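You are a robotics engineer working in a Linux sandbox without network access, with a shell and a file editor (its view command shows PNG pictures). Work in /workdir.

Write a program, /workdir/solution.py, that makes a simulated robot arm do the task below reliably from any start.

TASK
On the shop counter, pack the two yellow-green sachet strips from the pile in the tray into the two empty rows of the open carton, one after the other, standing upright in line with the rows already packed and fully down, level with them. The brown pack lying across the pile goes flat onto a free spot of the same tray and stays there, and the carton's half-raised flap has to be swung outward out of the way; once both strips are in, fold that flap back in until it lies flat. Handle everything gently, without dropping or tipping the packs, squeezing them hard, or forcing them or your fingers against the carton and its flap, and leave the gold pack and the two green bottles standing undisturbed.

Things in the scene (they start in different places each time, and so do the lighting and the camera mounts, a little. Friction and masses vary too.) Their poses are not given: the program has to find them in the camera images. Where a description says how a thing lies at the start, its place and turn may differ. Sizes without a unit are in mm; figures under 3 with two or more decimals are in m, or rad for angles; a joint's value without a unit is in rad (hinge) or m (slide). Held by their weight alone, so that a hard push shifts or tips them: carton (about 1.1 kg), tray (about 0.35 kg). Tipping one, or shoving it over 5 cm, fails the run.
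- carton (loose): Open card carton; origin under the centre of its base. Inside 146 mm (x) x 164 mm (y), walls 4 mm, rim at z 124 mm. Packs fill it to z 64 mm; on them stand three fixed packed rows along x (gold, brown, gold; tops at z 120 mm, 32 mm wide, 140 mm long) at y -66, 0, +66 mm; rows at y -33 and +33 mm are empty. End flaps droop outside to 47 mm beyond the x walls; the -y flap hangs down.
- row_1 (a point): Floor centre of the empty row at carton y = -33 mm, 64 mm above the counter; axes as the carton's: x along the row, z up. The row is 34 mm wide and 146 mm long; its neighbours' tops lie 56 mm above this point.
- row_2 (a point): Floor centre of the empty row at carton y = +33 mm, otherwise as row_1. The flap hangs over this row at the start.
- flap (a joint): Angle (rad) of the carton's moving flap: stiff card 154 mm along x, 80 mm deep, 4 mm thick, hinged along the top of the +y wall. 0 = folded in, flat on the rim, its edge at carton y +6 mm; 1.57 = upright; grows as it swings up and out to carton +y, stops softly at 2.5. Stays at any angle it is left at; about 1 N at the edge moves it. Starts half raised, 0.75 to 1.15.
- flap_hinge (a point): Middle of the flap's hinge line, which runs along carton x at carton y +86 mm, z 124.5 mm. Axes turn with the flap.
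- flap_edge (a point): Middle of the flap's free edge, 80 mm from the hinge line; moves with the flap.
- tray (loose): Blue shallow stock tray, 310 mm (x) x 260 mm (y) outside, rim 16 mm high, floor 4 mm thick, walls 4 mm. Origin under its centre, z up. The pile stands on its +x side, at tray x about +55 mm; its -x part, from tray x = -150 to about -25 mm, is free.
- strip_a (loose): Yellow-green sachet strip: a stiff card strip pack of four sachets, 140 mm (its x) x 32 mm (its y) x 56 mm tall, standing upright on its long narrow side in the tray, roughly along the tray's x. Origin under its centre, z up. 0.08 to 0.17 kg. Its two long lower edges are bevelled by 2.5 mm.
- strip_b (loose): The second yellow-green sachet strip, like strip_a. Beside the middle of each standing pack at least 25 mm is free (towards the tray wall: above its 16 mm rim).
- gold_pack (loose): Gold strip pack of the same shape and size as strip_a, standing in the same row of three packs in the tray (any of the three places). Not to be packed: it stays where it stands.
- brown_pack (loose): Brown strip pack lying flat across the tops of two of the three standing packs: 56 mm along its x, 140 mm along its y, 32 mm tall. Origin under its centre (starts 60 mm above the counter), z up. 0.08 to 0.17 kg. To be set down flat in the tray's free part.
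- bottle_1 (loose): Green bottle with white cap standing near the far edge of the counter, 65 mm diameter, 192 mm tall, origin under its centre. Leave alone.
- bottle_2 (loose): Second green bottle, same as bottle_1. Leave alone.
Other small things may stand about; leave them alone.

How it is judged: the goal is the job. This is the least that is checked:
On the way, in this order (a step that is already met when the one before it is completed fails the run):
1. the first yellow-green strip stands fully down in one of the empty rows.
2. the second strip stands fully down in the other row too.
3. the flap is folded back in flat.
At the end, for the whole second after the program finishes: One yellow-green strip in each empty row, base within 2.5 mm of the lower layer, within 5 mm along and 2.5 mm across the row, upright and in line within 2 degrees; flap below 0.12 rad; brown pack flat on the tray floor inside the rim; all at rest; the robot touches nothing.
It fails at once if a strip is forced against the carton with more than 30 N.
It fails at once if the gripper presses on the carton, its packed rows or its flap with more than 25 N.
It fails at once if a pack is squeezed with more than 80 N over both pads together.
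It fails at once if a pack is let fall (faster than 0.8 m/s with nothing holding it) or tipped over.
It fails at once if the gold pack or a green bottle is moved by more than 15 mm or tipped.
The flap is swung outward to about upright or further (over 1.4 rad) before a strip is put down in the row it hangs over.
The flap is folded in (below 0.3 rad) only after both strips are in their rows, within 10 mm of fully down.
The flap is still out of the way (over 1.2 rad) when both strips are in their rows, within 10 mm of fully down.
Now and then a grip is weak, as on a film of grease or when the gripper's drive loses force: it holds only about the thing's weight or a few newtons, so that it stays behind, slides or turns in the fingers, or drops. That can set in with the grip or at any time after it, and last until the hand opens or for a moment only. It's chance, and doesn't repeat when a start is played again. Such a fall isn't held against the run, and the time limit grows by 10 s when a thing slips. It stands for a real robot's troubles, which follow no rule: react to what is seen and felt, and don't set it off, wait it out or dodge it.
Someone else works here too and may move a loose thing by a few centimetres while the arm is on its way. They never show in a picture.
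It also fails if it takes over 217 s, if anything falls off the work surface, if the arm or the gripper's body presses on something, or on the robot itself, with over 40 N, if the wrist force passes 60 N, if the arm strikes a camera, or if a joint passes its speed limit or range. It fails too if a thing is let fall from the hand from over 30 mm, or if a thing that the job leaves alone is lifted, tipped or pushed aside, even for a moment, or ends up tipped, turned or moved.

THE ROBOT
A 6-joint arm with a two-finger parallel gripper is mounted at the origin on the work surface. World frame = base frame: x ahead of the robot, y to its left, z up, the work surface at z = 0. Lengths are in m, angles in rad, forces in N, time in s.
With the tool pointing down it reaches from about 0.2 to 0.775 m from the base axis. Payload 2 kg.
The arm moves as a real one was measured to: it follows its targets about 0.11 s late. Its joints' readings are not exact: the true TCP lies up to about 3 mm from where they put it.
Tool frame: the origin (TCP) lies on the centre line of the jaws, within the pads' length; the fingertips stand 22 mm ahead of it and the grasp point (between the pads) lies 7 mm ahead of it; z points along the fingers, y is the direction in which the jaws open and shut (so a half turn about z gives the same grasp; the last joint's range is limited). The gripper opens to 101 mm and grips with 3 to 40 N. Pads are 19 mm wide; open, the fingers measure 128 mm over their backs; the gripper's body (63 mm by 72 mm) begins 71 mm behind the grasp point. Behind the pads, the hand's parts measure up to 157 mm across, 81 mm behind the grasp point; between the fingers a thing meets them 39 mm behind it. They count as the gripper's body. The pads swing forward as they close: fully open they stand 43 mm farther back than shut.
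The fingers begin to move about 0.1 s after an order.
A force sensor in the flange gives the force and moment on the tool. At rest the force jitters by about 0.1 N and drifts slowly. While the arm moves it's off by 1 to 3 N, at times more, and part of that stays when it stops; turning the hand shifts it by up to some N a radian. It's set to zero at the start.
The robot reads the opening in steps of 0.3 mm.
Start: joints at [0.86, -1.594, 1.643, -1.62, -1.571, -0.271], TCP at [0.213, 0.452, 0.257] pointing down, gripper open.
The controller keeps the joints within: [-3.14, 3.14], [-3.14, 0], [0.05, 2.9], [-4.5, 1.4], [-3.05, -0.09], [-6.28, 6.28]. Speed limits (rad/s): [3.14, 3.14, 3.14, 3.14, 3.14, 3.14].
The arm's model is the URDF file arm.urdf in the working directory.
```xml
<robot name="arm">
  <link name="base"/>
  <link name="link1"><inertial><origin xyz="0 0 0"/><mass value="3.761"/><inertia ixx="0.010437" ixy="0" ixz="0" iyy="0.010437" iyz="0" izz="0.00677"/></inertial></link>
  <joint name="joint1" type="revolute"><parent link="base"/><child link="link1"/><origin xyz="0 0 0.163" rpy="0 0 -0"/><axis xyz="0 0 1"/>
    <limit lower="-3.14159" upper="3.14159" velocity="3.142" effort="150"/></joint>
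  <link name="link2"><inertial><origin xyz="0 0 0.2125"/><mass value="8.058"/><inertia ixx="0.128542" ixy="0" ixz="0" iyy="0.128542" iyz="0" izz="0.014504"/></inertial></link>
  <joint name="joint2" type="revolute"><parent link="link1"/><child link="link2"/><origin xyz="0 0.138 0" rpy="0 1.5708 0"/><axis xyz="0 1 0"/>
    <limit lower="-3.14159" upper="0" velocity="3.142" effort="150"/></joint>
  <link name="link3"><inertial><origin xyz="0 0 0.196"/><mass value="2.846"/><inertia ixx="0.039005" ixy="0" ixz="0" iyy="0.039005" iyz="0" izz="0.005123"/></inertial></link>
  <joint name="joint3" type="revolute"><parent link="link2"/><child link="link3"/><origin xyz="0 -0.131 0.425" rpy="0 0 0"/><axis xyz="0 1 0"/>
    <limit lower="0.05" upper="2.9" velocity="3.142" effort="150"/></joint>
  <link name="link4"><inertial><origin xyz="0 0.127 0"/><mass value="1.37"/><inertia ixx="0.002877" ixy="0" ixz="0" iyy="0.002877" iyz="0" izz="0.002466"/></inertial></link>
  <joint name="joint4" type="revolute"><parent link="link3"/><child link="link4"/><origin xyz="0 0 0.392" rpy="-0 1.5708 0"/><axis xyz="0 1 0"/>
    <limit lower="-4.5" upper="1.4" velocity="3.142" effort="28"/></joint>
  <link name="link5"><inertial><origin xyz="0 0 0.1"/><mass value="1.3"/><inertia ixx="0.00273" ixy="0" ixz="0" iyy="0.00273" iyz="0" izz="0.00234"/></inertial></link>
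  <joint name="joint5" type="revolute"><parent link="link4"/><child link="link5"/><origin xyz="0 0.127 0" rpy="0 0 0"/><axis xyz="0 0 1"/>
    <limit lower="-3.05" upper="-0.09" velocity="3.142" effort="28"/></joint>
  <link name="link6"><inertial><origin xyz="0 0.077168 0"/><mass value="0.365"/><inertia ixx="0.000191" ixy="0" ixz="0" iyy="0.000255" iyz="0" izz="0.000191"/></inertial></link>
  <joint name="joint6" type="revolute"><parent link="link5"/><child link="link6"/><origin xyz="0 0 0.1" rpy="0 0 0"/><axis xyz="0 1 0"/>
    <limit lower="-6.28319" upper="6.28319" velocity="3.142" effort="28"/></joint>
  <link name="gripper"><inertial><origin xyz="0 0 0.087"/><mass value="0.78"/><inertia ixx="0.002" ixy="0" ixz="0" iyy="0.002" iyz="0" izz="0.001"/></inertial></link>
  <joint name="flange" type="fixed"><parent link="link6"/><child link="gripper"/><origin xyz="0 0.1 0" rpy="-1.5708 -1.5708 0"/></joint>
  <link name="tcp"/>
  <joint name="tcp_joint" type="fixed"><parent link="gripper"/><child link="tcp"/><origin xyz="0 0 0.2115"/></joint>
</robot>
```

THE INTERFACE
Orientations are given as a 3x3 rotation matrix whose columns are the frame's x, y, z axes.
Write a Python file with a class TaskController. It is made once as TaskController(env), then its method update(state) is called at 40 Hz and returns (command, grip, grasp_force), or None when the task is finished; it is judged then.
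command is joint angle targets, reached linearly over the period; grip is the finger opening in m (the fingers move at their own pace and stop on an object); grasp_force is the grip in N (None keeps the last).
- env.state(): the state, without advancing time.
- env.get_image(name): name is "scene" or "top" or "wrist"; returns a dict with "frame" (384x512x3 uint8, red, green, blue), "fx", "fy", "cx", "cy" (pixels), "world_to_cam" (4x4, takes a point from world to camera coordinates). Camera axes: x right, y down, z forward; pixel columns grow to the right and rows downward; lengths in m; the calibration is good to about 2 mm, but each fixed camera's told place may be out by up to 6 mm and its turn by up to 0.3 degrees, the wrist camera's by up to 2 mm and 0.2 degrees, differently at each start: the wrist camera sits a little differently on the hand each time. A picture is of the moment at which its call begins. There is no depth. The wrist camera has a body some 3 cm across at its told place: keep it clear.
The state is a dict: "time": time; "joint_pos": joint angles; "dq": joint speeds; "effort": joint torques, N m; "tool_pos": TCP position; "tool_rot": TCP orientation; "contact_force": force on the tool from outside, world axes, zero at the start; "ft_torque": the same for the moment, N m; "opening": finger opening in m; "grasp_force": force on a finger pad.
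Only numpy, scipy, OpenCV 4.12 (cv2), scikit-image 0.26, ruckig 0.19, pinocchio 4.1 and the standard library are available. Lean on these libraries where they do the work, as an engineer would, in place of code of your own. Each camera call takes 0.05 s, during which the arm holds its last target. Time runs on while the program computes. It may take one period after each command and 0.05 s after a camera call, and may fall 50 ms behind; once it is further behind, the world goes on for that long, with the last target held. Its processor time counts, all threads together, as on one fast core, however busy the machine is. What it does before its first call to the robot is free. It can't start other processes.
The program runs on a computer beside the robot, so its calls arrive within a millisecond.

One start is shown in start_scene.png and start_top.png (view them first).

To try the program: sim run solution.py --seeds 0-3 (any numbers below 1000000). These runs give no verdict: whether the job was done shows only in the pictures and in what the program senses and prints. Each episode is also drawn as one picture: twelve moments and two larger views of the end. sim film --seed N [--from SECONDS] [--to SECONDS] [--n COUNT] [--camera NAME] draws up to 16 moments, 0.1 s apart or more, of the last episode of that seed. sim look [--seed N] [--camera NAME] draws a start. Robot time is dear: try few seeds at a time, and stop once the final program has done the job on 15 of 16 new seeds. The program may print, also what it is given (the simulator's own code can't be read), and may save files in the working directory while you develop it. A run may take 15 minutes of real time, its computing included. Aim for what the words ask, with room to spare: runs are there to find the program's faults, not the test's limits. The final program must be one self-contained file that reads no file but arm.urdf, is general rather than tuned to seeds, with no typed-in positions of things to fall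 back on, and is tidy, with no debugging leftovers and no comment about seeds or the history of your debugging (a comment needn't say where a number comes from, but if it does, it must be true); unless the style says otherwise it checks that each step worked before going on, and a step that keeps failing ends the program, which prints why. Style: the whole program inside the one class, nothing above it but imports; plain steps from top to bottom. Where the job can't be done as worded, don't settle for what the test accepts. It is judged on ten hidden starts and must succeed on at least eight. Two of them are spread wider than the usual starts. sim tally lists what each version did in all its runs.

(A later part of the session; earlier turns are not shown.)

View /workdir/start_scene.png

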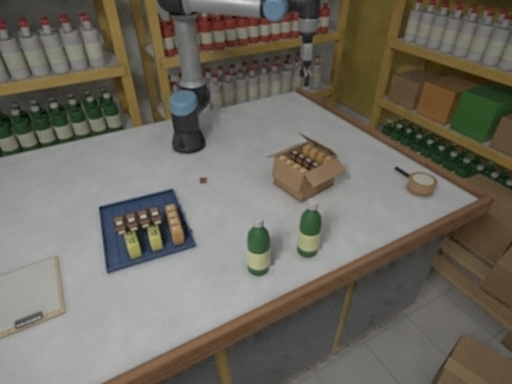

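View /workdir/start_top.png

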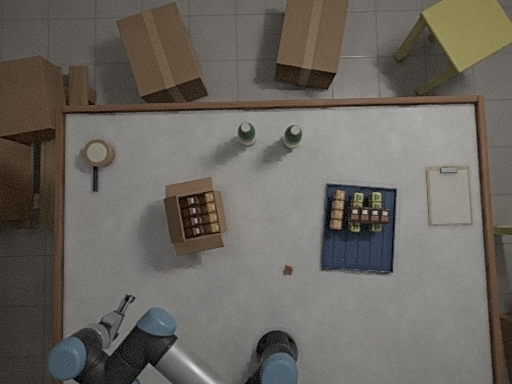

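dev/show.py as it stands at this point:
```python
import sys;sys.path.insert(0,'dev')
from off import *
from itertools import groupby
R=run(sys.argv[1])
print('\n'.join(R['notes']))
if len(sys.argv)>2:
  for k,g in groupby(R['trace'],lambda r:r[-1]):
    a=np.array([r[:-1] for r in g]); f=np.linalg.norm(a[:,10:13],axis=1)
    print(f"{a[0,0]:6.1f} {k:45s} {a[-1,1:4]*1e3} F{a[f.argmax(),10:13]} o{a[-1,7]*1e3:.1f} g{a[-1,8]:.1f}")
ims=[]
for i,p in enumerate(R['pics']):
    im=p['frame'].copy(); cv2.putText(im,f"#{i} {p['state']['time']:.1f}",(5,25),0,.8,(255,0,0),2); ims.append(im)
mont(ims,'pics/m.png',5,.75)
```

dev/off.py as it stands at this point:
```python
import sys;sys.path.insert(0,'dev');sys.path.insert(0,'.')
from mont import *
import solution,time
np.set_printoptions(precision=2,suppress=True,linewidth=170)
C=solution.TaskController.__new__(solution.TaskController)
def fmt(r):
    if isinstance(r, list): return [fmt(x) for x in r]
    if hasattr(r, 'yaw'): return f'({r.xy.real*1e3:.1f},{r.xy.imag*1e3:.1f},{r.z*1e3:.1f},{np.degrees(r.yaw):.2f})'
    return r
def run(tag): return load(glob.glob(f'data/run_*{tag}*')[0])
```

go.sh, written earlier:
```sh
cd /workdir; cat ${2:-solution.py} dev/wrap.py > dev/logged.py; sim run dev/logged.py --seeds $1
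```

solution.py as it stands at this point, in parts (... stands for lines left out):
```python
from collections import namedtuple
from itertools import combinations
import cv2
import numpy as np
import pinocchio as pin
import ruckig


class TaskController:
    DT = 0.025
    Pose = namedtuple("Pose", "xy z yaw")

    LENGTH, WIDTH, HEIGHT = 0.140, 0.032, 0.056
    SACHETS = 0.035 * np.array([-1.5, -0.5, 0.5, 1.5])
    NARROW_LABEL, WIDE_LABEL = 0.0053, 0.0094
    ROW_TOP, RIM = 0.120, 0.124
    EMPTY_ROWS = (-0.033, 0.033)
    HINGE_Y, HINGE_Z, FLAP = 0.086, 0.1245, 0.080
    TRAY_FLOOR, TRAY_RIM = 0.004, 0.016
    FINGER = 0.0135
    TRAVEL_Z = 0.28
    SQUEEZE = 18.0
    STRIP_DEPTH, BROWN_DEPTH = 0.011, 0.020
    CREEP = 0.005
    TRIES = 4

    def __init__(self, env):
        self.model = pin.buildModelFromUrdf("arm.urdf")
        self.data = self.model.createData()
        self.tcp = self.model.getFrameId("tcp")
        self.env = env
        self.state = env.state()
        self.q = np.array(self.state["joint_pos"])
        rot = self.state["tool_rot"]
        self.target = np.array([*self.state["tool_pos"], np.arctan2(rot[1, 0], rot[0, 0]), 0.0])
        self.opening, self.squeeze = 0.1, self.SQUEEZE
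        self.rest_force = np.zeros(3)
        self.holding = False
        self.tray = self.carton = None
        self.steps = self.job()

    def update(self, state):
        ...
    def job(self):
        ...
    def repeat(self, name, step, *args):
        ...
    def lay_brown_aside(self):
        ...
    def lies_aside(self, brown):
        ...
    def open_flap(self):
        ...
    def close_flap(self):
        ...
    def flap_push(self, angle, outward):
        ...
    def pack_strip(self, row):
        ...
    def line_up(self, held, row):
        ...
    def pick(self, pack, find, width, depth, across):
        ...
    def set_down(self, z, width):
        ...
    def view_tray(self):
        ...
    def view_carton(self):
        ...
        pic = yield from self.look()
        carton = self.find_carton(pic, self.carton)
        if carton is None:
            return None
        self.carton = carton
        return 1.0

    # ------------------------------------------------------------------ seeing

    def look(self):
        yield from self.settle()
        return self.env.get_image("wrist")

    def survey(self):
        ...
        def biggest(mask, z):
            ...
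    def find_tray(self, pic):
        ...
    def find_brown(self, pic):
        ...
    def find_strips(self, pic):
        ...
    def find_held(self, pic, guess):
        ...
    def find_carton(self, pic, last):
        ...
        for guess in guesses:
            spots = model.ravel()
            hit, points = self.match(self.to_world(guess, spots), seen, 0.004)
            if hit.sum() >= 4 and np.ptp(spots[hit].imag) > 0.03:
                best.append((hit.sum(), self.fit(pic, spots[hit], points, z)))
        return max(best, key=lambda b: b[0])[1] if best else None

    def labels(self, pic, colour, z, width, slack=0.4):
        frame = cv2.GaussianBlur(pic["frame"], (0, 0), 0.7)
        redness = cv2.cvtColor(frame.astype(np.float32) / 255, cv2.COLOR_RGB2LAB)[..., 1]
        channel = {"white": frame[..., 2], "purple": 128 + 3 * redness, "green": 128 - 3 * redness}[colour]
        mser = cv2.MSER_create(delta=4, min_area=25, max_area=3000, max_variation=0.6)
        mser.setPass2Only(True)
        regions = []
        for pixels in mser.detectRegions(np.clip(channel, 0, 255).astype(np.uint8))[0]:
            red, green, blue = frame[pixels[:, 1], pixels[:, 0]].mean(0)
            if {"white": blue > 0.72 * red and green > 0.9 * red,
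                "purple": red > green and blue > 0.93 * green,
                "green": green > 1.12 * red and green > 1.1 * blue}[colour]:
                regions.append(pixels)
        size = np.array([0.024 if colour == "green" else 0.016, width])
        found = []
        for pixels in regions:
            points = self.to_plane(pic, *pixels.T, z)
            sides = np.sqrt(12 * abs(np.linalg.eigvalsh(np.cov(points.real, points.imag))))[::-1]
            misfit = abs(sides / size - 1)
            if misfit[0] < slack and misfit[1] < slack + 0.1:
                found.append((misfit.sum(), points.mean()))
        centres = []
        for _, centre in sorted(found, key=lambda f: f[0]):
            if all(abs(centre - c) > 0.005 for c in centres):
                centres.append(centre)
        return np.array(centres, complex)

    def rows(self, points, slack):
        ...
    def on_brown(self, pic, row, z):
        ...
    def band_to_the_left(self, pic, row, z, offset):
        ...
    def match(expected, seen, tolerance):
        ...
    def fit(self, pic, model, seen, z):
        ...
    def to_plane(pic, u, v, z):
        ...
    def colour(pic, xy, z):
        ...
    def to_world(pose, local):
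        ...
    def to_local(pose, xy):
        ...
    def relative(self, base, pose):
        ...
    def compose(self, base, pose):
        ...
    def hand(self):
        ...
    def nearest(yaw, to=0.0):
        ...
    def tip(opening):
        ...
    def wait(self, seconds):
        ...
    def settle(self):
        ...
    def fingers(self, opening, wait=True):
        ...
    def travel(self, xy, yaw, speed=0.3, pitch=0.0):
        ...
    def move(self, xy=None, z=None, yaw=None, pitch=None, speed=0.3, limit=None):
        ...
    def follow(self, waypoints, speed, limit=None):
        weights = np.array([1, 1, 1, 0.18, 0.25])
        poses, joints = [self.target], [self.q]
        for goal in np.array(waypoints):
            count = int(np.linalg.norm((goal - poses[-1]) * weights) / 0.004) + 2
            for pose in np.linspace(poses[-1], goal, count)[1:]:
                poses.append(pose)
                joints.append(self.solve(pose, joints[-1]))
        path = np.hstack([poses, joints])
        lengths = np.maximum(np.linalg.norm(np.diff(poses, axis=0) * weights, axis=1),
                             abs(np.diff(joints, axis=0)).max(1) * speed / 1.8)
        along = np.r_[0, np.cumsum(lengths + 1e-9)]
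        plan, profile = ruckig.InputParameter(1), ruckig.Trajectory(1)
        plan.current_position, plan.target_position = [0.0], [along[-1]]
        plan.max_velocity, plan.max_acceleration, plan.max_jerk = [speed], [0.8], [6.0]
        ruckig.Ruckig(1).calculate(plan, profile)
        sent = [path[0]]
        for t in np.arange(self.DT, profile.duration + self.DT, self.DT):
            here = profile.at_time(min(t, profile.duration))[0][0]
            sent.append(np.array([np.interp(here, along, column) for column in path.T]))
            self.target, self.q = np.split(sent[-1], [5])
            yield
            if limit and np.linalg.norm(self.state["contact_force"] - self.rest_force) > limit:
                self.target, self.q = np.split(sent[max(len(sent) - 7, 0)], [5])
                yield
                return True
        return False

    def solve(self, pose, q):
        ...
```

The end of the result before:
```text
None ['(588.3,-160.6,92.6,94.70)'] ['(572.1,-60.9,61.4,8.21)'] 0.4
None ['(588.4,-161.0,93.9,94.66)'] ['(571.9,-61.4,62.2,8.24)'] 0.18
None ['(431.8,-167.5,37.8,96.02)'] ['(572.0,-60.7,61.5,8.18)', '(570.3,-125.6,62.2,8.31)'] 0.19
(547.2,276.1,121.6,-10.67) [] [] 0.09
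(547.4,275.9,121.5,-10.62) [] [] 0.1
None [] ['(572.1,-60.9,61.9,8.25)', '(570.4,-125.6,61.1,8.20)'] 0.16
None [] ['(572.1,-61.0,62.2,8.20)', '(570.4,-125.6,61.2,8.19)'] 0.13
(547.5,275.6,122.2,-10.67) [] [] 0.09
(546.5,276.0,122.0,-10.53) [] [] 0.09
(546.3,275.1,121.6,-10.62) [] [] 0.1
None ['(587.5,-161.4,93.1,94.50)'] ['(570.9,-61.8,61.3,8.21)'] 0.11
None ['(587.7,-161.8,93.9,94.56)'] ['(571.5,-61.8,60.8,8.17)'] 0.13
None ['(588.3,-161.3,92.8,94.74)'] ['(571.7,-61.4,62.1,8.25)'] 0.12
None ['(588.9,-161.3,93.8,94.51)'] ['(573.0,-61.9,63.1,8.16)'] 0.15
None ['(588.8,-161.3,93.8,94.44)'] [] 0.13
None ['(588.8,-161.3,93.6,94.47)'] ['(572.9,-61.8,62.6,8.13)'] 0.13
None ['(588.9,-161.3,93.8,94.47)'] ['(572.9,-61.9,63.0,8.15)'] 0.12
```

```bash
cd /workdir; sh dev/go.sh 0 | tee /tmp/o; python dev/show.py $(grep -o 'log .*' /tmp/o | cut -c5-) 1 | grep -v -e settle -e lay_brown
```

View /workdir/pics/m.png

```text
seed 0: ran (96.48 s, 0.66 s of it while the program computed)
  peaks (forces smoothed over 0.04 s; joint_speed as a share of its limit): {'wrist_N': 4.96, 'joint_speed': 0.52}
  printed:
    Done at 95.1 s
    log 22803.155
seed 0 drawn, picture: /workdir/pics/film_8_0.png
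1 run
4.1 #1 find_tray (525.8,-157.1,0.0,5.77)
4.1 #1 find_brown ['(588.2,-160.6,92.4,94.60)']
7.8 #2 find_brown ['(588.4,-161.2,93.5,94.63)']
21.0 #3 find_tray (525.9,-156.1,0.0,5.73)
21.0 #3 find_brown ['(431.8,-167.3,37.2,95.79)']
23.5 #4 find_carton (547.3,276.1,121.9,-10.66)
31.2 #5 find_carton (547.4,275.9,121.8,-10.62)
34.0 #6 find_strips ['(572.1,-61.0,62.0,8.24)', '(570.4,-125.6,61.9,8.20)']
36.4 #7 find_strips ['(574.0,-62.0,62.2,8.21)']
40.3 #8 find_held (574.3,-62.2,62.1,8.16) in hand (0.2,-0.2,-7.9,-0.05)
44.9 #9 find_carton (547.8,276.0,121.9,-10.63)
44.9 #9 find_held (504.4,317.2,272.1,-10.61) in hand (0.1,-0.3,-7.7,0.01)
47.0 #10 find_carton (547.4,275.8,122.0,-10.56)
47.0 #10 find_held (541.4,243.6,191.0,-10.53) in hand (-0.1,-0.3,-8.6,0.11)
57.0 #11 find_carton (547.4,275.9,121.9,-10.62)
59.7 #12 find_strips ['(570.4,-125.6,61.4,8.29)']
62.0 #13 find_strips ['(571.8,-126.5,62.3,8.15)']
65.8 #14 find_held (572.0,-126.8,61.9,8.10) in hand (0.1,-0.2,-8.1,-0.05)
70.7 #15 find_carton (547.8,275.9,122.0,-10.64)
70.7 #15 find_held (504.5,317.3,272.3,-10.60) in hand (0.2,-0.3,-7.6,0.02)
72.6 #16 find_carton (548.1,275.3,121.7,-10.62)
72.6 #16 find_held (553.8,308.4,191.8,-10.67) in hand (0.1,-0.3,-7.8,-0.00)
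73.2 #17 find_carton (548.2,275.2,121.4,-10.65)
73.2 #17 find_held (554.2,307.7,191.9,-10.60) in hand (0.2,-0.3,-7.6,0.02)
83.2 #18 find_carton (547.5,275.9,121.6,-10.60)
83.8 #19 find_carton (547.4,275.9,121.8,-10.59)
95.1 #20 find_carton (547.4,275.7,121.6,-10.63)
  21.0 open_flap/view_carton/travel/move/follow      [523.42 265.34 279.97] F[ 1.47  0.6  -1.37] o99.8 g0.0
  23.5 open_flap/fingers/wait                        [523.39 267.86 280.01] F[-0.3  -0.12  0.17] o21.8 g0.0
  24.3 open_flap/move/follow                         [547.76 284.96 279.95] F[-0.6  -0.83  0.49] o-0.0 g0.0
  25.3 open_flap/follow                              [563.5  361.91 210.53] F[-1.23 -2.78  3.69] o-0.0 g0.0
  29.3 open_flap/view_carton/travel/move/follow      [519.35 284.23 280.27] F[-0.23  1.31 -1.82] o-0.0 g0.0
  31.2 pack_strip/travel/move/follow                 [ 523.84 -133.23  279.91] F[-0.02  2.01  1.8 ] o-0.0 g0.0
  33.2 pack_strip/fingers/wait                       [ 523.9  -136.17  280.03] F[-0.25  1.84  1.02] o45.6 g0.0
  34.0 pack_strip/pick/move/follow                   [571.84 -60.91 104.37] F[-1.45 -1.64  0.23] o45.9 g0.0
  36.4 pack_strip/pick/move/follow                   [573.23 -61.54 102.33] F[-0.45 -0.08 -0.14] o45.9 g0.0
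  37.1 pack_strip/pick/move/follow                   [573.99 -61.95  70.86] F[ 0.02 -0.31  0.84] o45.9 g0.0
  39.0 pack_strip/pick                               [574.   -61.95  69.77] F[0.05 0.42 0.35] o34.0 g0.0
  39.6 pack_strip/pick/fingers/wait                  [574.11 -61.98  69.96] F[-0.73  0.22  2.69] o31.2 g16.6
  40.3 pack_strip/move/follow                        [573.97 -61.95  77.86] F[ 0.71 -0.14 -4.32] o31.2 g16.6
  40.8 pack_strip/travel/move/follow                 [504.7  315.   279.85] F[ 1.23 -0.91 -5.47] o31.2 g16.6
  44.9 pack_strip/line_up/move/follow                [540.28 246.55 279.85] F[-0.44  1.65 -0.45] o31.2 g16.6
  45.8 pack_strip/move/follow                        [541.42 243.8  201.83] F[ 0.94  1.24 -0.81] o31.2 g16.6
  47.0 pack_strip/line_up/move/follow                [541.59 243.8  199.63] F[-0.18 -0.24  0.01] o31.2 g16.6
  47.6 pack_strip/move/follow                        [541.54 243.6  143.44] F[ 0.45  0.76 -0.23] o31.2 g16.6
  53.0 pack_strip/wait                               [541.55 243.59 143.  ] F[ 0.5  -0.14 -1.08] o31.8 g3.7
  53.3 pack_strip                                    [541.62 243.62 143.11] F[0.38 0.09 1.25] o33.7 g0.0
  54.8 pack_strip/fingers/wait                       [541.61 243.64 143.13] F[0.2  0.08 1.33] o39.9 g0.0
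  55.1 pack_strip/view_carton/travel/move/follow     [519.62 278.63 280.07] F[ 0.47 -0.03  1.84] o39.9 g0.0
  57.0 pack_strip/travel/move/follow                 [ 523.83 -133.3   279.91] F[0.54 2.56 1.34] o39.9 g0.0
  59.0 pack_strip/fingers/wait                       [ 523.91 -136.17  280.03] F[-0.    2.27  0.74] o45.9 g0.0
  59.7 pack_strip/pick/move/follow                   [ 570.17 -125.52  103.94] F[-1.38 -0.94 -0.77] o45.9 g0.0
  62.0 pack_strip/pick/move/follow                   [ 571.08 -126.09  101.81] F[-0.05  0.23 -0.15] o45.9 g0.0
  62.6 pack_strip/pick/move/follow                   [ 571.74 -126.5    70.93] F[ 0.7  -0.13  0.86] o45.9 g0.0
  64.5 pack_strip/pick                               [ 571.75 -126.53   69.84] F[0.62 0.01 0.27] o34.0 g0.0
  65.1 pack_strip/pick/fingers/wait                  [ 571.86 -126.56   70.07] F[0.07 0.1  2.45] o31.2 g16.6
  65.8 pack_strip/move/follow                        [ 571.7  -126.49   77.88] F[ 0.9  -0.21 -4.15] o31.2 g16.5
  66.3 pack_strip/travel/move/follow                 [504.79 314.41 279.91] F[ 0.35 -0.38 -5.1 ] o31.2 g16.5
  70.7 pack_strip/line_up/move/follow                [551.4  309.   279.78] F[-1.46  0.   -0.85] o31.2 g16.5
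  71.4 pack_strip/move/follow                        [553.56 308.62 201.79] F[-0.12 -0.15  1.34] o31.2 g16.5
  72.6 pack_strip/line_up/move/follow                [553.81 308.46 199.56] F[-0.16  0.22 -0.08] o31.2 g16.5
  73.2 pack_strip/line_up/move/follow                [554.09 308.02 199.59] F[-0.   -0.12 -0.15] o31.2 g16.5
  73.7 pack_strip/move/follow                        [554.16 307.93 142.83] F[-0.53  0.19  0.52] o31.2 g16.5
  79.2 pack_strip/wait                               [554.11 307.96 142.4 ] F[-0.12  0.27 -0.66] o31.8 g3.6
  79.5 pack_strip                                    [554.19 308.   142.51] F[-0.07  0.14  1.41] o33.7 g0.0
  81.0 pack_strip/fingers/wait                       [554.19 307.98 142.54] F[-0.1   0.1   1.38] o39.9 g0.0
  81.3 pack_strip/view_carton/travel/move/follow     [521.31 282.73 280.22] F[-0.34 -0.02  1.41] o39.9 g0.0
  83.2 close_flap/view_carton/travel/move/follow     [518.49 280.98 279.99] F[-0.04  0.11  0.22] o39.9 g0.0
  83.8 close_flap/fingers/wait                       [517.98 281.41 279.99] F[ 0.1  -0.05 -0.25] o0.0 g0.0
  84.4 close_flap/move/follow                        [575.27 427.66 279.72] F[-1.52 -1.2  -0.02] o-0.0 g0.0
  85.8 close_flap/follow                             [554.19 311.79 160.16] F[0.   2.46 2.22] o0.0 g0.4
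  90.7 close_flap/move/follow                        [554.16 311.39 151.21] F[-1.43 -0.64  3.74] o0.0 g2.1
  93.2 close_flap/view_carton/travel/move/follow     [519.99 283.12 280.23] F[-1.56 -0.86  4.23] o-0.0 g0.0
  95.1                                               [517.96 281.4  280.01] F[ 0.2  -0.06  0.02] o-0.0 g0.0
```

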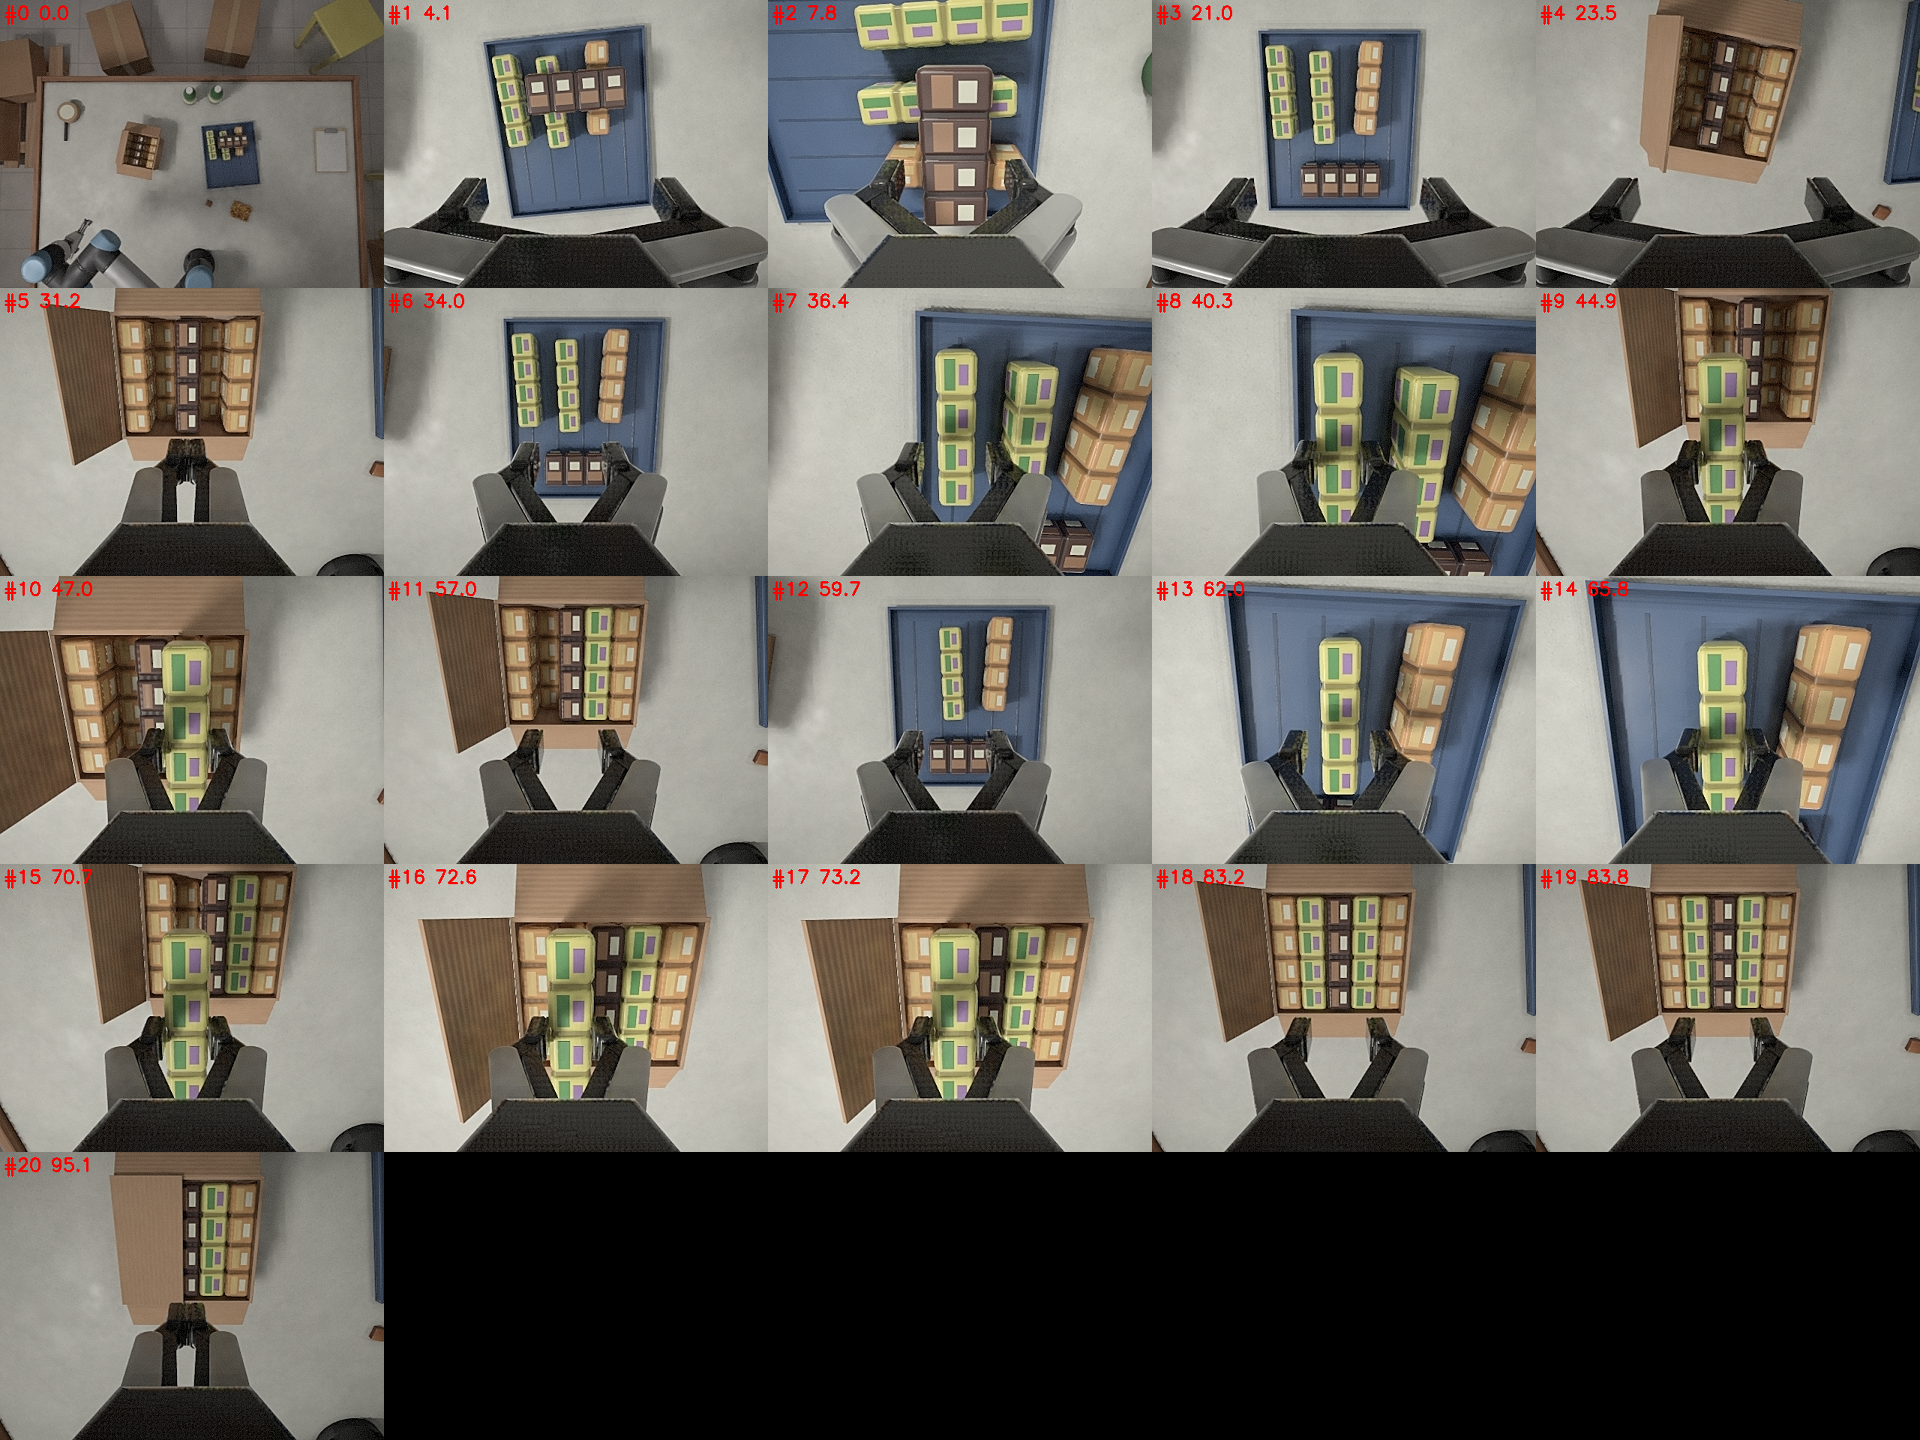

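```bash
cd /workdir; python - <<'E'
import sys;sys.path.insert(0,'dev')
from off import *
R=run('22803.155'); T=np.array([r[:-1] for r in R['trace']])
def sh(a,b):
    m=(T[:,0]>a)&(T[:,0]<b); print(np.array([T[m,0],T[m,3]*1e3,T[m,12],T[m,7]*1e3,T[m,8],T[m,9]*1e3]).T)
sh(53.5,54.2); sh(92.8,93.3)
ims=[];car=C.find_carton(R['pics'][5],None)
for i in (4,5,11,16,18,20):
    p=R['pics'][i]; x,y=np.meshgrid(np.arange(.1,-.1,-.0005),np.arange(.25,-.1,-.0005),indexing='ij')
    ims.append(C.colour(p,C.to_world(car,x+1j*y),.1245).astype(np.uint8))
    h=cv2.cvtColor(ims[-1],cv2.COLOR_RGB2HSV_FULL); print(i,h[200,200:520:20].T)
mont(ims,'pics/m.png',2)
E
```

View /workdir/pics/m.png

```text
[[ 53.51 142.99  -0.14  31.82   3.66  31.51]
 [ 53.53 142.98  -0.17  31.82   3.66  31.56]
 [ 53.56 142.98  -0.22  31.82   3.66  31.61]
 [ 53.58 142.97  -0.15  31.82   3.66  31.66]
 [ 53.61 142.97  -0.05  31.82   3.66  31.71]
 [ 53.63 143.    -0.01  31.82   3.66  31.76]
 [ 53.66 143.    -0.11  31.82   3.66  31.81]
 [ 53.68 143.01  -0.09  31.82   3.66  31.86]
 [ 53.71 143.    -0.14  31.82   3.66  31.92]
 [ 53.73 143.01  -0.17  31.82   3.66  31.97]
 [ 53.76 142.98  -0.23  31.82   3.19  32.02]
 [ 53.78 143.03  -0.24  31.82   2.54  32.07]
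 [ 53.81 143.    -0.25  31.82   1.88  32.12]
 [ 53.83 142.99  -0.16  31.82   1.24  32.17]
 [ 53.86 142.99  -0.2   31.82   0.62  32.22]
 [ 53.88 143.01   0.79  32.14   0.14  32.27]
 [ 53.91 143.04   1.25  32.14   0.    32.32]
 [ 53.93 143.07   1.12  32.14   0.    32.37]
 [ 53.96 143.09   1.11  32.14   0.    32.42]
 [ 53.98 143.13   1.3   32.14   0.    32.47]
 [ 54.01 143.09   1.07  32.14   0.    32.53]
 [ 54.03 143.1    1.12  32.45   0.    32.58]
 [ 54.06 143.07   1.1   32.45   0.    32.63]
 [ 54.08 143.11   0.99  32.45   0.    32.68]
 [ 54.11 143.12   1.05  32.45   0.    32.73]
 [ 54.13 143.13   1.13  32.45   0.    32.78]
 [ 54.16 143.14   1.08  32.45   0.    32.83]
 [ 54.18 143.09   1.14  32.76   0.    32.88]]
[[ 92.81 152.12   0.26   0.     0.38   0.  ]
 [ 92.83 152.03   0.19   0.     0.39   0.  ]
 [ 92.86 151.97   0.21   0.     0.39   0.  ]
 [ 92.88 151.88   0.33   0.     0.39   0.  ]
 [ 92.91 151.82   0.25   0.     0.39   0.  ]
 [ 92.93 151.72   0.23   0.     0.39   0.  ]
 [ 92.96 151.65   0.27   0.     0.39   0.  ]
 [ 92.98 151.55   0.32   0.     0.39   0.  ]
 [ 93.01 151.49   0.26   0.     0.39   0.  ]
 [ 93.03 151.43   0.36   0.     0.39   0.  ]
 [ 93.06 151.37   0.45   0.     0.41   0.  ]
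 [ 93.08 151.27   1.71   0.     1.14   0.  ]
 [ 93.11 151.23   2.41   0.     1.47   0.  ]
 [ 93.13 151.26   2.98   0.     1.79   0.  ]
 [ 93.16 151.21   3.74   0.     2.13   0.  ]
 [ 93.18 151.17   4.23   0.     2.47   0.  ]
 [ 93.21 151.21   4.18   0.     2.42   0.  ]
 [ 93.23 151.21   2.59   0.     1.53   0.  ]
 [ 93.26 151.27   1.74   0.     1.11   0.  ]
 [ 93.28 151.3    0.52   0.     0.57   0.  ]]
4 [[ 38  38  38  34  35  35  22  20  20  21  20  19  25  21  11   9]
 [ 15  15  15  14  16  17  58  85  84  85 193 179 119 151  44  49]
 [175 173 175 177 177 168 154 159 160 162  49  47  73  49  46  52]]
5 [[ 21  20  20  19  18  19  19  20  21  21  20  21  26  22  11   7]
 [ 94 118 103 110 119 102 114 219  99 108 146 149 114  98  34  43]
 [100  82  89  88  90 105  85  43 132 135  82  70  94 140  89  72]]
11 [[ 21  21  21  19  18  20  20  19  21  21  20  21  26  22  12  11]
 [ 93 112 112 108 126 100 115 188 104 110 154 136 120  98  30  48]
 [ 99  84  82  90  85 105  82  53 125 132  78  77  91 140  92  64]]
16 [[ 20  21  22  22  21  23  20  17  21  21  40  79 229  35  18  11]
 [ 97 101 122 113 118 119 125 214 122 124  93  98  40  73 123 102]
 [105 104  94  99 106 114 102  50 136 142 140  94 103 172  29  30]]
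18 [[ 22  21  21  20  20  21  19  18  21  21  23  37  37  35   8  11]
 [100 115 109 114 121 106 124 175 105 113 192  88  94  93  32  44]
 [ 94  82  82  85  84  99  82  54 121 124  57 142 144 112  88  70]]
20 [[ 38  38  38  34  34  34  27  20  20  20  20  20  20  20  20   5]
 [ 15  15  16  16  16  17  23  88  87  89  89  89  92  90  87  49]
 [158 156 161 160 159 154 153 145 143 143 140 144 139 141 146  42]]
```

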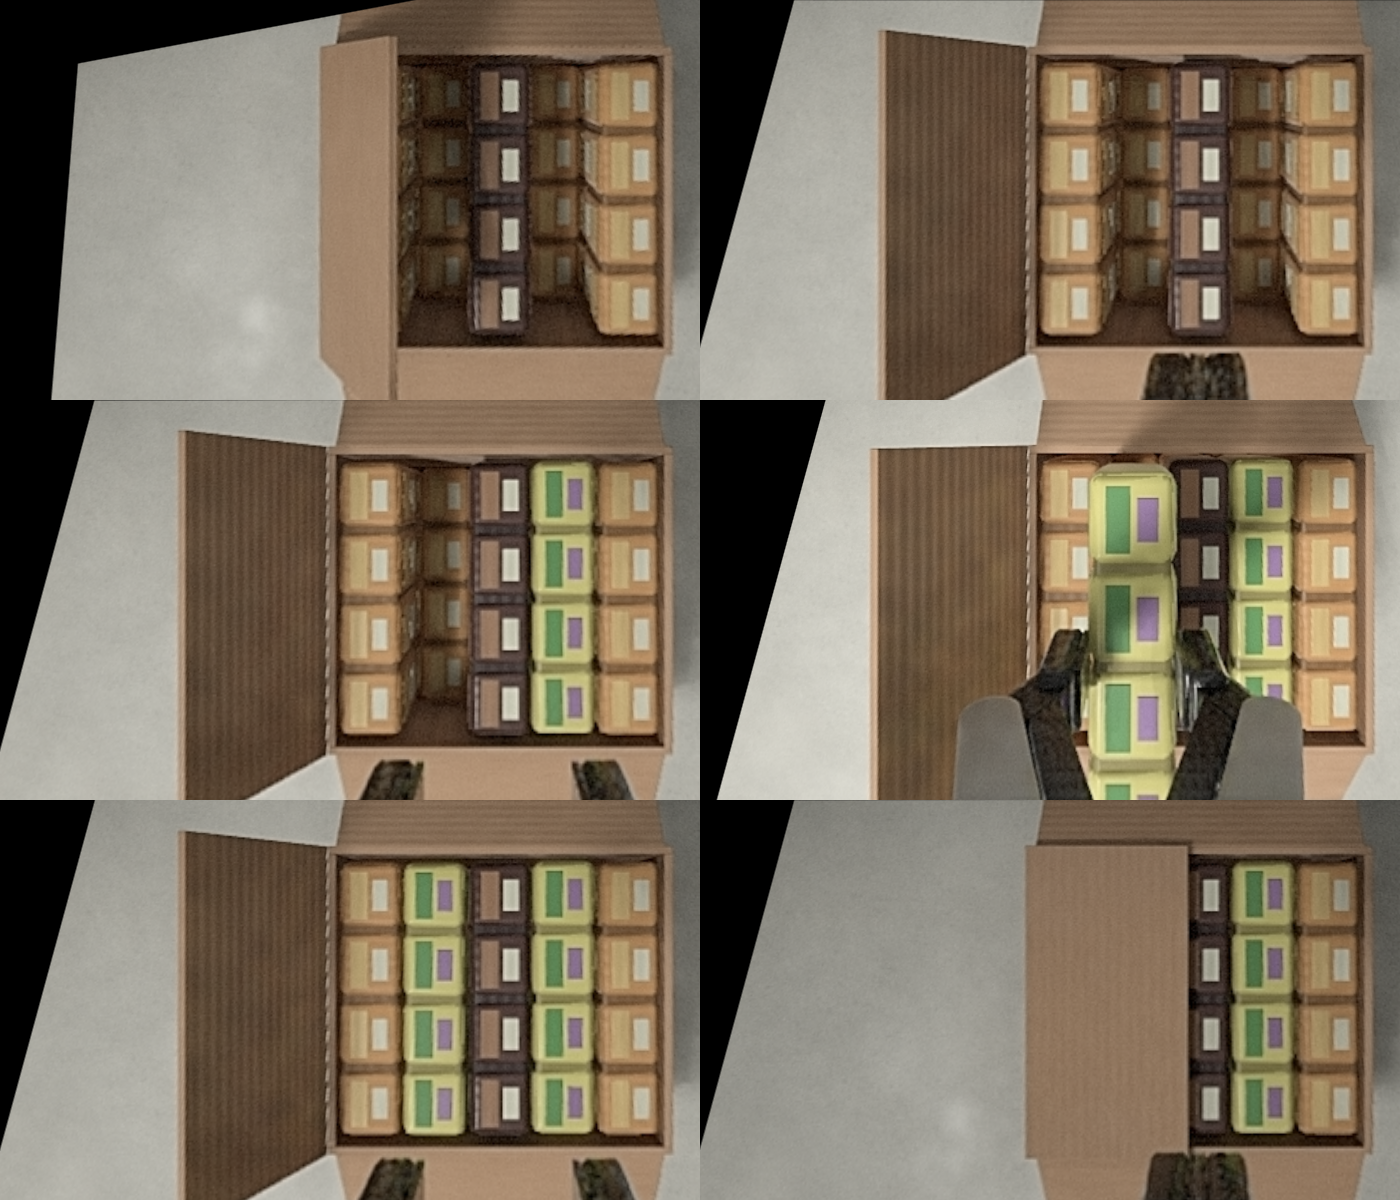

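```bash
cd /workdir; python - <<'E'
s=open('solution.py').read()
a=s.index("    def __init__"); b=s.index("    # ------------------------------------------------------------------ seeing")
s=s[:a]+'''    class Setback(Exception):
        """A step did not work out and may be tried again."""

    def __init__(self, env):
        self.model = pin.buildModelFromUrdf("arm.urdf")
        self.data = self.model.createData()
        self.tcp = self.model.getFrameId("tcp")
        self.env = env
        self.state = env.state()
        self.q = np.array(self.state["joint_pos"])
        hand = self.hand()
        self.target = np.array([hand.xy.real, hand.xy.imag, hand.z, hand.yaw, 0.0])
        self.opening = 0.1
        self.rest_force = np.zeros(3)
        self.held = None
        self.lost_at = []
        self.tray = self.carton = None
        self.steps = self.job()

    def update(self, state):
        self.state = state
        try:
            next(self.steps)
        except StopIteration:
            return None
        except RuntimeError as why:
            print(f"Stopped at {state['time']:.1f} s: {why}")
            return None
        return self.q, self.opening, self.SQUEEZE

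    # ------------------------------------------------------------------ the job

    def job(self):
        self.tray_xy, self.carton_xy = self.survey()
        yield from self.repeat("laying the brown pack aside", self.lay_brown_aside)
        yield from self.repeat("opening the flap", self.open_flap)
        yield from self.repeat("packing the first strip", self.pack_strip, 1)
        yield from self.repeat("packing the second strip", self.pack_strip, 2)
        yield from self.repeat("folding the flap in", self.close_flap)
        print(f"Done at {self.state['time']:.1f} s")

    def repeat(self, name, step, *args):
        for attempt in range(self.TRIES):
            try:
                if self.held:
                    yield from self.put_back()
                return (yield from step(*args, attempt))
            except self.Setback as why:
                print(f"{self.state['time']:.1f} s, {name}: {why}")
        raise RuntimeError(f"{name} failed {self.TRIES} times")

    def expect(self, condition, otherwise):
        if not condition:
            raise self.Setback(otherwise)

    def lay_brown_aside(self, attempt):
        brown = yield from self.view_tray()
        if self.lies_aside(brown):
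            return
        yield from self.pick(brown, self.find_brown, self.HEIGHT, self.BROWN_DEPTH, np.pi / 2)
        above_base = self.tip(self.HEIGHT) + self.WIDTH - self.BROWN_DEPTH
        yield from self.move(z=max(self.target[2], self.TRAY_FLOOR + self.HEIGHT + above_base) + 0.012, speed=0.05)
        yield from self.move(self.to_world(self.tray, -0.094), speed=0.12,
                             yaw=self.nearest(self.tray.yaw + np.pi / 2, self.target[3]))
        yield from self.set_down(self.TRAY_FLOOR + above_base)
        self.expect(self.lies_aside((yield from self.view_tray())), "it does not lie flat in the tray's free part")

    def lies_aside(self, brown):
        corners = np.array([-0.07, 0.07]) + 1j * np.array([[-0.028], [0.028]])
        corners = self.to_local(self.tray, self.to_world(brown, corners))
        return (abs(brown.z - self.TRAY_FLOOR - self.WIDTH) < 0.006 and corners.real.min() > -0.151
                and corners.real.max() < 0 and abs(corners.imag).max() < 0.126)

    def open_flap(self, attempt):
        yield from self.fingers(0.0, wait=False)
        yield from self.view_carton()
        if self.flap > 1.8:
            return
        path = [self.flap_push(a, -1) for a in np.linspace(min(self.flap - 0.25, 0.75), 2.05, 28)]
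        yield from self.sweep(path)
        yield from self.follow([self.flap_push(1.85, -1)], 0.08)
        yield from self.view_carton()
        self.expect(self.flap > 1.8, f"it stands at {self.flap:.2f} rad")

    def close_flap(self, attempt):
        yield from self.fingers(0.0)
        yield from self.view_carton()
        self.expect(not self.free_rows, "the strips are not both in their rows")
        path = [self.flap_push(a, 1) for a in np.linspace(min(self.flap + 0.3, 2.8), 0.12, 45)]
        yield from self.sweep(path)
        flat = self.carton.z - self.ROW_TOP + self.HINGE_Z + self.CARD + self.tip(0)
        yield from self.settle()
        yield from self.move(z=flat - 0.003, speed=0.004, limit=3)
        pressed_to = self.target[2]
        yield from self.view_carton()
        self.expect(self.flap < 0.1 and pressed_to < flat + 0.004, f"it stands at {self.flap:.2f} rad")

    def sweep(self, path):
        yield from self.travel(complex(*path[0][:2]), path[0][3])
        yield from self.settle()
        self.expect(not (yield from self.follow(path[:1], 0.08, 7)), "the fingers met something beside it")
        self.expect(not (yield from self.follow(path, 0.045, 9)), "it resists")

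    def flap_push(self, angle, side):
        ray = -np.exp(-1j * angle)
        face = -self.CARD * 1j * ray if side > 0 else 0
        touch, edge = (self.HINGE_Y + 1j * self.HINGE_Z + face + r * ray for r in (0.064, self.FLAP))
        xy = self.to_world(self.carton, 1j * side * (max(side * touch.real, side * edge.real) + self.FINGER))
        z = touch.imag + self.carton.z - self.ROW_TOP + self.tip(0)
        return [xy.real, xy.imag, z, self.nearest(self.carton.yaw), 0.0]

    def pack_strip(self, count, attempt):
        if attempt:
            yield from self.check_rows()
            if 2 - len(self.free_rows) >= count:
                return
            if self.flap < 1.8:
                yield from self.open_flap(attempt)
        strip = yield from self.search_strip()
        yield from self.pick(strip, self.find_strips, self.WIDTH, self.STRIP_DEPTH, 0.0)
        in_hand = self.find_held((yield from self.look()), self.held.pack)
        self.expect(in_hand, "the strip is not seen in the fingers")
        in_hand = self.relative(self.hand(), in_hand)
        yield from self.move(z=self.target[2] + 0.012, speed=0.04)
        yaw = self.nearest(self.carton.yaw)
        yield from self.travel(self.to_world(self.carton, 0.025j) - 0.06 * np.exp(1j * yaw), yaw, speed=0.2)
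        yield from self.insert(in_hand, self.free_rows[0])
        yield from self.check_rows()
        self.expect(2 - len(self.free_rows) >= count, "the strip does not stand fully down in its row")

    def search_strip(self):
        yield from self.fingers(0.1, wait=False)
        for spot in [*self.lost_at[::-1], self.tray.xy]:
            yield from self.travel(spot, self.nearest(self.tray.yaw), pitch=self.LOOK_AHEAD)
            strips = [s for s in self.find_strips((yield from self.look())) if self.row_of(s) is None]
            if strips:
                return min(strips, key=lambda s: abs(s.xy - (spot if self.lost_at else self.carton.xy)))
        raise self.Setback("no loose strip is seen")

    def insert(self, in_hand, row):
        strip, _ = yield from self.line_up(in_hand, row)
        level = self.target[2] + self.carton.z + self.HEIGHT - strip.z
        yield from self.move(z=level + 0.016, speed=0.15)
        for _ in range(4):
            strip, error = yield from self.line_up(in_hand, row)
            if error < 0.001:
                break
        self.expect(error < 0.001, "the strip does not line up with the row")
        level = self.target[2] + self.carton.z + self.HEIGHT - strip.z
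        lowest = self.carton.z + self.tip(self.WIDTH) + 0.002
        yield from self.settle()
        for z, speed in ((level + 0.007, 0.02), (level - 0.004, 0.006), (lowest + 0.003, 0.02)):
            self.expect(not (yield from self.move(z=z, speed=speed, limit=6)), "the strip catches on the carton")
        yield from self.move(z=lowest, speed=0.004, limit=4)
        yield from self.let_slide()

    def line_up(self, in_hand, row):
        pic, hand = (yield from self.look()), self.hand()
        strip = self.find_held(pic, self.compose(hand, in_hand))
        self.expect(strip, "the strip is not seen in the fingers")
        now = self.relative(hand, strip)
        self.expect(abs(now.xy - in_hand.xy) < 0.0012 and abs(now.z - in_hand.z) < 0.008,
                    "the strip has shifted in the fingers")
        carton = self.find_carton(pic, self.carton)
        self.expect(carton, "the carton is not seen")
        self.carton = carton
        turn = self.nearest(carton.yaw - strip.yaw)
        shift = self.to_world(carton, 1j * row) + (hand.xy - strip.xy) * np.exp(1j * turn) - hand.xy
        yield from self.move(complex(*self.target[:2]) + shift, yaw=self.target[3] + turn, speed=0.15)
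        return strip, abs(shift) + abs(turn) * self.LENGTH / 2

    def let_slide(self):
        self.held = None
        self.opening = self.state["opening"] - 0.0002
        while self.state["grasp_force"] > 0.1 and self.opening < self.WIDTH + 0.002:
            self.opening += self.DT * (0.0007 if self.state["grasp_force"] > 2.8 else 0.00006)
            yield
        yield from self.fingers(self.WIDTH + 0.008)

    def check_rows(self):
        proud = yield from self.view_carton()
        for strip in proud:
            yield from self.fingers(0.0)
            yield from self.move(strip.xy)
            yield from self.move(z=strip.z + self.tip(0) + 0.008, speed=0.15)
            yield from self.settle()
            yield from self.move(z=self.carton.z + self.tip(0) - 0.002, speed=0.004, limit=7)
        if proud:
            yield from self.view_carton()

    def row_of(self, strip):
        place = self.relative(self.carton, strip)
        for row in self.EMPTY_ROWS:
            if abs(place.xy.real) < 0.008 and abs(place.xy.imag - row) < 0.004 and -0.008 < place.z < 0.045:
                return row
        return None

    def pick(self, pack, find, width, depth, heading):
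        yield from self.fingers(width + 0.014, wait=False)
        yaw = self.nearest(pack.yaw, heading)
        for _ in range(4):
            yield from self.move(pack.xy, yaw=yaw, pitch=0.0)
            yield from self.move(z=pack.z + 0.025 + self.tip(self.opening))
            seen = min(find((yield from self.look())), key=lambda s: abs(s.xy - pack.xy), default=None)
            self.expect(seen and abs(seen.xy - pack.xy) < 0.06, "the pack is not seen from close by")
            shift, pack, yaw = abs(seen.xy - pack.xy), seen, self.nearest(seen.yaw, yaw)
            if shift < 0.005:
                break
        yield from self.move(pack.xy, yaw=yaw)
        yield from self.settle()
        top = pack.z + self.tip(self.opening)
        for z, speed in ((top + 0.004, 0.04), (top - 0.004, 0.008), (pack.z - depth + self.tip(width), 0.02)):
            self.expect(not (yield from self.move(z=z, speed=speed, limit=5)), "the fingers met something")
        for self.opening in np.arange(self.opening, width - 0.002, -0.03 * self.DT):
            yield
        yield from self.fingers(width - 0.012)
        if abs(self.state["opening"] - width) > 0.003:
            yield from self.fingers(width + 0.014)
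            raise self.Setback("the fingers did not close on the pack")
        self.held = self.Grip(pack, width, self.target)

    def put_back(self):
        x, y, z, yaw, _ = self.held.taken_at
        if abs(complex(*self.target[:2]) - complex(x, y)) > 0.002:
            yield from self.travel(complex(x, y), yaw, speed=0.2)
        yield from self.move(z=min(self.target[2], z + 0.06), speed=0.15)
        yield from self.set_down(z)

    def set_down(self, z):
        yield from self.settle()
        if not (yield from self.move(z=z + 0.006, speed=0.035, limit=6)):
            yield from self.move(z=z - 0.005, speed=0.004, limit=3)
        width, self.held = self.held.width, None
        yield from self.fingers(width + 0.012)
        yield from self.move(z=self.target[2] + 0.03, speed=0.1)

    def view_tray(self):
        xy, yaw = (self.tray.xy, self.nearest(self.tray.yaw)) if self.tray else (self.tray_xy, 0.0)
        yield from self.move(z=self.TRAVEL_Z)
        yield from self.fingers(0.1, wait=False)
        yield from self.travel(xy, yaw, pitch=self.LOOK_AHEAD)
        pic = yield from self.look()
        tray, browns = self.find_tray(pic), self.find_brown(pic)
        self.expect(tray, "the tray is not seen")
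        self.expect(browns, "the brown pack is not seen")
        towards_pile = self.tray.yaw if self.tray else np.angle(browns[0].xy - tray.xy)
        self.tray = tray._replace(yaw=self.nearest(tray.yaw, towards_pile))
        return browns[0]

    def view_carton(self):
        if self.carton:
            xy, yaw = self.to_world(self.carton, -0.04j), self.nearest(self.carton.yaw)
        else:
            xy, yaw = self.carton_xy, 0.0
        yield from self.travel(xy, yaw, pitch=self.LOOK_AHEAD / 2)
        pic = yield from self.look()
        carton = self.find_carton(pic, self.carton)
        self.expect(carton, "the carton is not seen")
        self.carton = carton
        self.flap = self.flap_angle(pic)
        strips = [s for s in self.find_strips(pic) if self.row_of(s)]
        filled = [self.row_of(s) for s in strips if s.z < carton.z + 0.002]
        self.free_rows = [row for row in self.EMPTY_ROWS if row not in filled]
        return [s for s in strips if self.row_of(s) in self.free_rows]

'''+s[b:]
s=s.replace('''    Pose = namedtuple("Pose", "xy z yaw")
''','''    Pose = namedtuple("Pose", "xy z yaw")
    Grip = namedtuple("Grip", "pack width taken_at")
''').replace("    CREEP = 0.005\n","    LOOK_AHEAD = -0.17\n    CARD = 0.004\n").replace("STRIP_DEPTH, BROWN_DEPTH = 0.011","STRIP_DEPTH, BROWN_DEPTH = 0.014").replace("TRIES = 4","TRIES = 5")
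s=s.replace('''            yield
            if limit and''','''            yield
            if self.held and self.state["opening"] < self.held.width - 0.005:
                self.held = None
                self.lost_at.append(self.hand().xy)
                yield from self.wait(0.5)
                raise self.Setback("the pack slipped out of the fingers")
            if limit and''')
s=s.replace('''    def labels(self''','''    def flap_angle(self, pic):
        across = np.arange(-0.02, 0.22, 0.0005)
        lines = self.to_world(self.carton, np.linspace(-0.045, 0.045, 31) + 1j * across[:, None])
        hinge_z = self.carton.z - self.ROW_TOP + self.HINGE_Z
        colours = cv2.blur(self.colour(pic, lines, hinge_z), (1, 3))
        hue, sat, val = cv2.split(cv2.cvtColor(np.float32(colours / 255), cv2.COLOR_RGB2HSV))
        brownish = ((hue > 14) & (hue < 42) & (sat > 0.22)).mean(1) > 0.9
        smooth = np.sort(abs(val[:, 2:] - val[:, :-2]), 1)[:, -4] < 0.14 * val.mean(1)
        votes = np.where(brownish & smooth, 1, -1)
        eye = np.linalg.inv(pic["world_to_cam"])[:3, 3]
        eye_y, eye_z = self.to_local(self.carton, complex(*eye[:2])).imag, eye[2] - hinge_z
        angles = np.arange(0, 2.55, 0.01)
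        corners = -np.exp(-1j * angles[:, None]) * np.array([0, -1j * self.CARD, self.FLAP, self.FLAP - 1j * self.CARD])
        seen_at = eye_y + (self.HINGE_Y + corners.real - eye_y) * eye_z / (eye_z - corners.imag)
        covered = (across > seen_at.min(1, keepdims=True)) & (across < seen_at.max(1, keepdims=True))
        return angles[np.argmax(covered @ votes)]

    def labels(self''')
open('solution.py','w').write(s)
E
python - <<'E'
import sys;sys.path.insert(0,'dev')
from off import *
R=run('22803.155')
for p in [R['pics'][i] for i in (4,5,11,18,19,20)]+[load(f)[i] for f in sorted(glob.glob('data/cap*'))[:2] for i in (2,3,4)]:
    C.carton=C.find_carton(p,None); print(C.flap_angle(p), [fmt(C.relative(C.carton,s)) for s in C.find_strips(p)])
E
```

```text
0.96 []
1.98 []
1.98 ['(0.8,-32.4,-0.1,-0.02)']
1.98 ['(0.6,-32.5,-0.1,0.02)', '(-0.1,33.4,-0.0,-0.10)']
1.98 ['(0.8,-32.3,0.7,-0.05)', '(0.0,33.4,0.7,-0.12)']
0.01 ['(0.8,-32.2,0.7,-0.03)']
1.01 []
1.01 []
1.01 []
0.96 []
0.97 []
0.97 []
```

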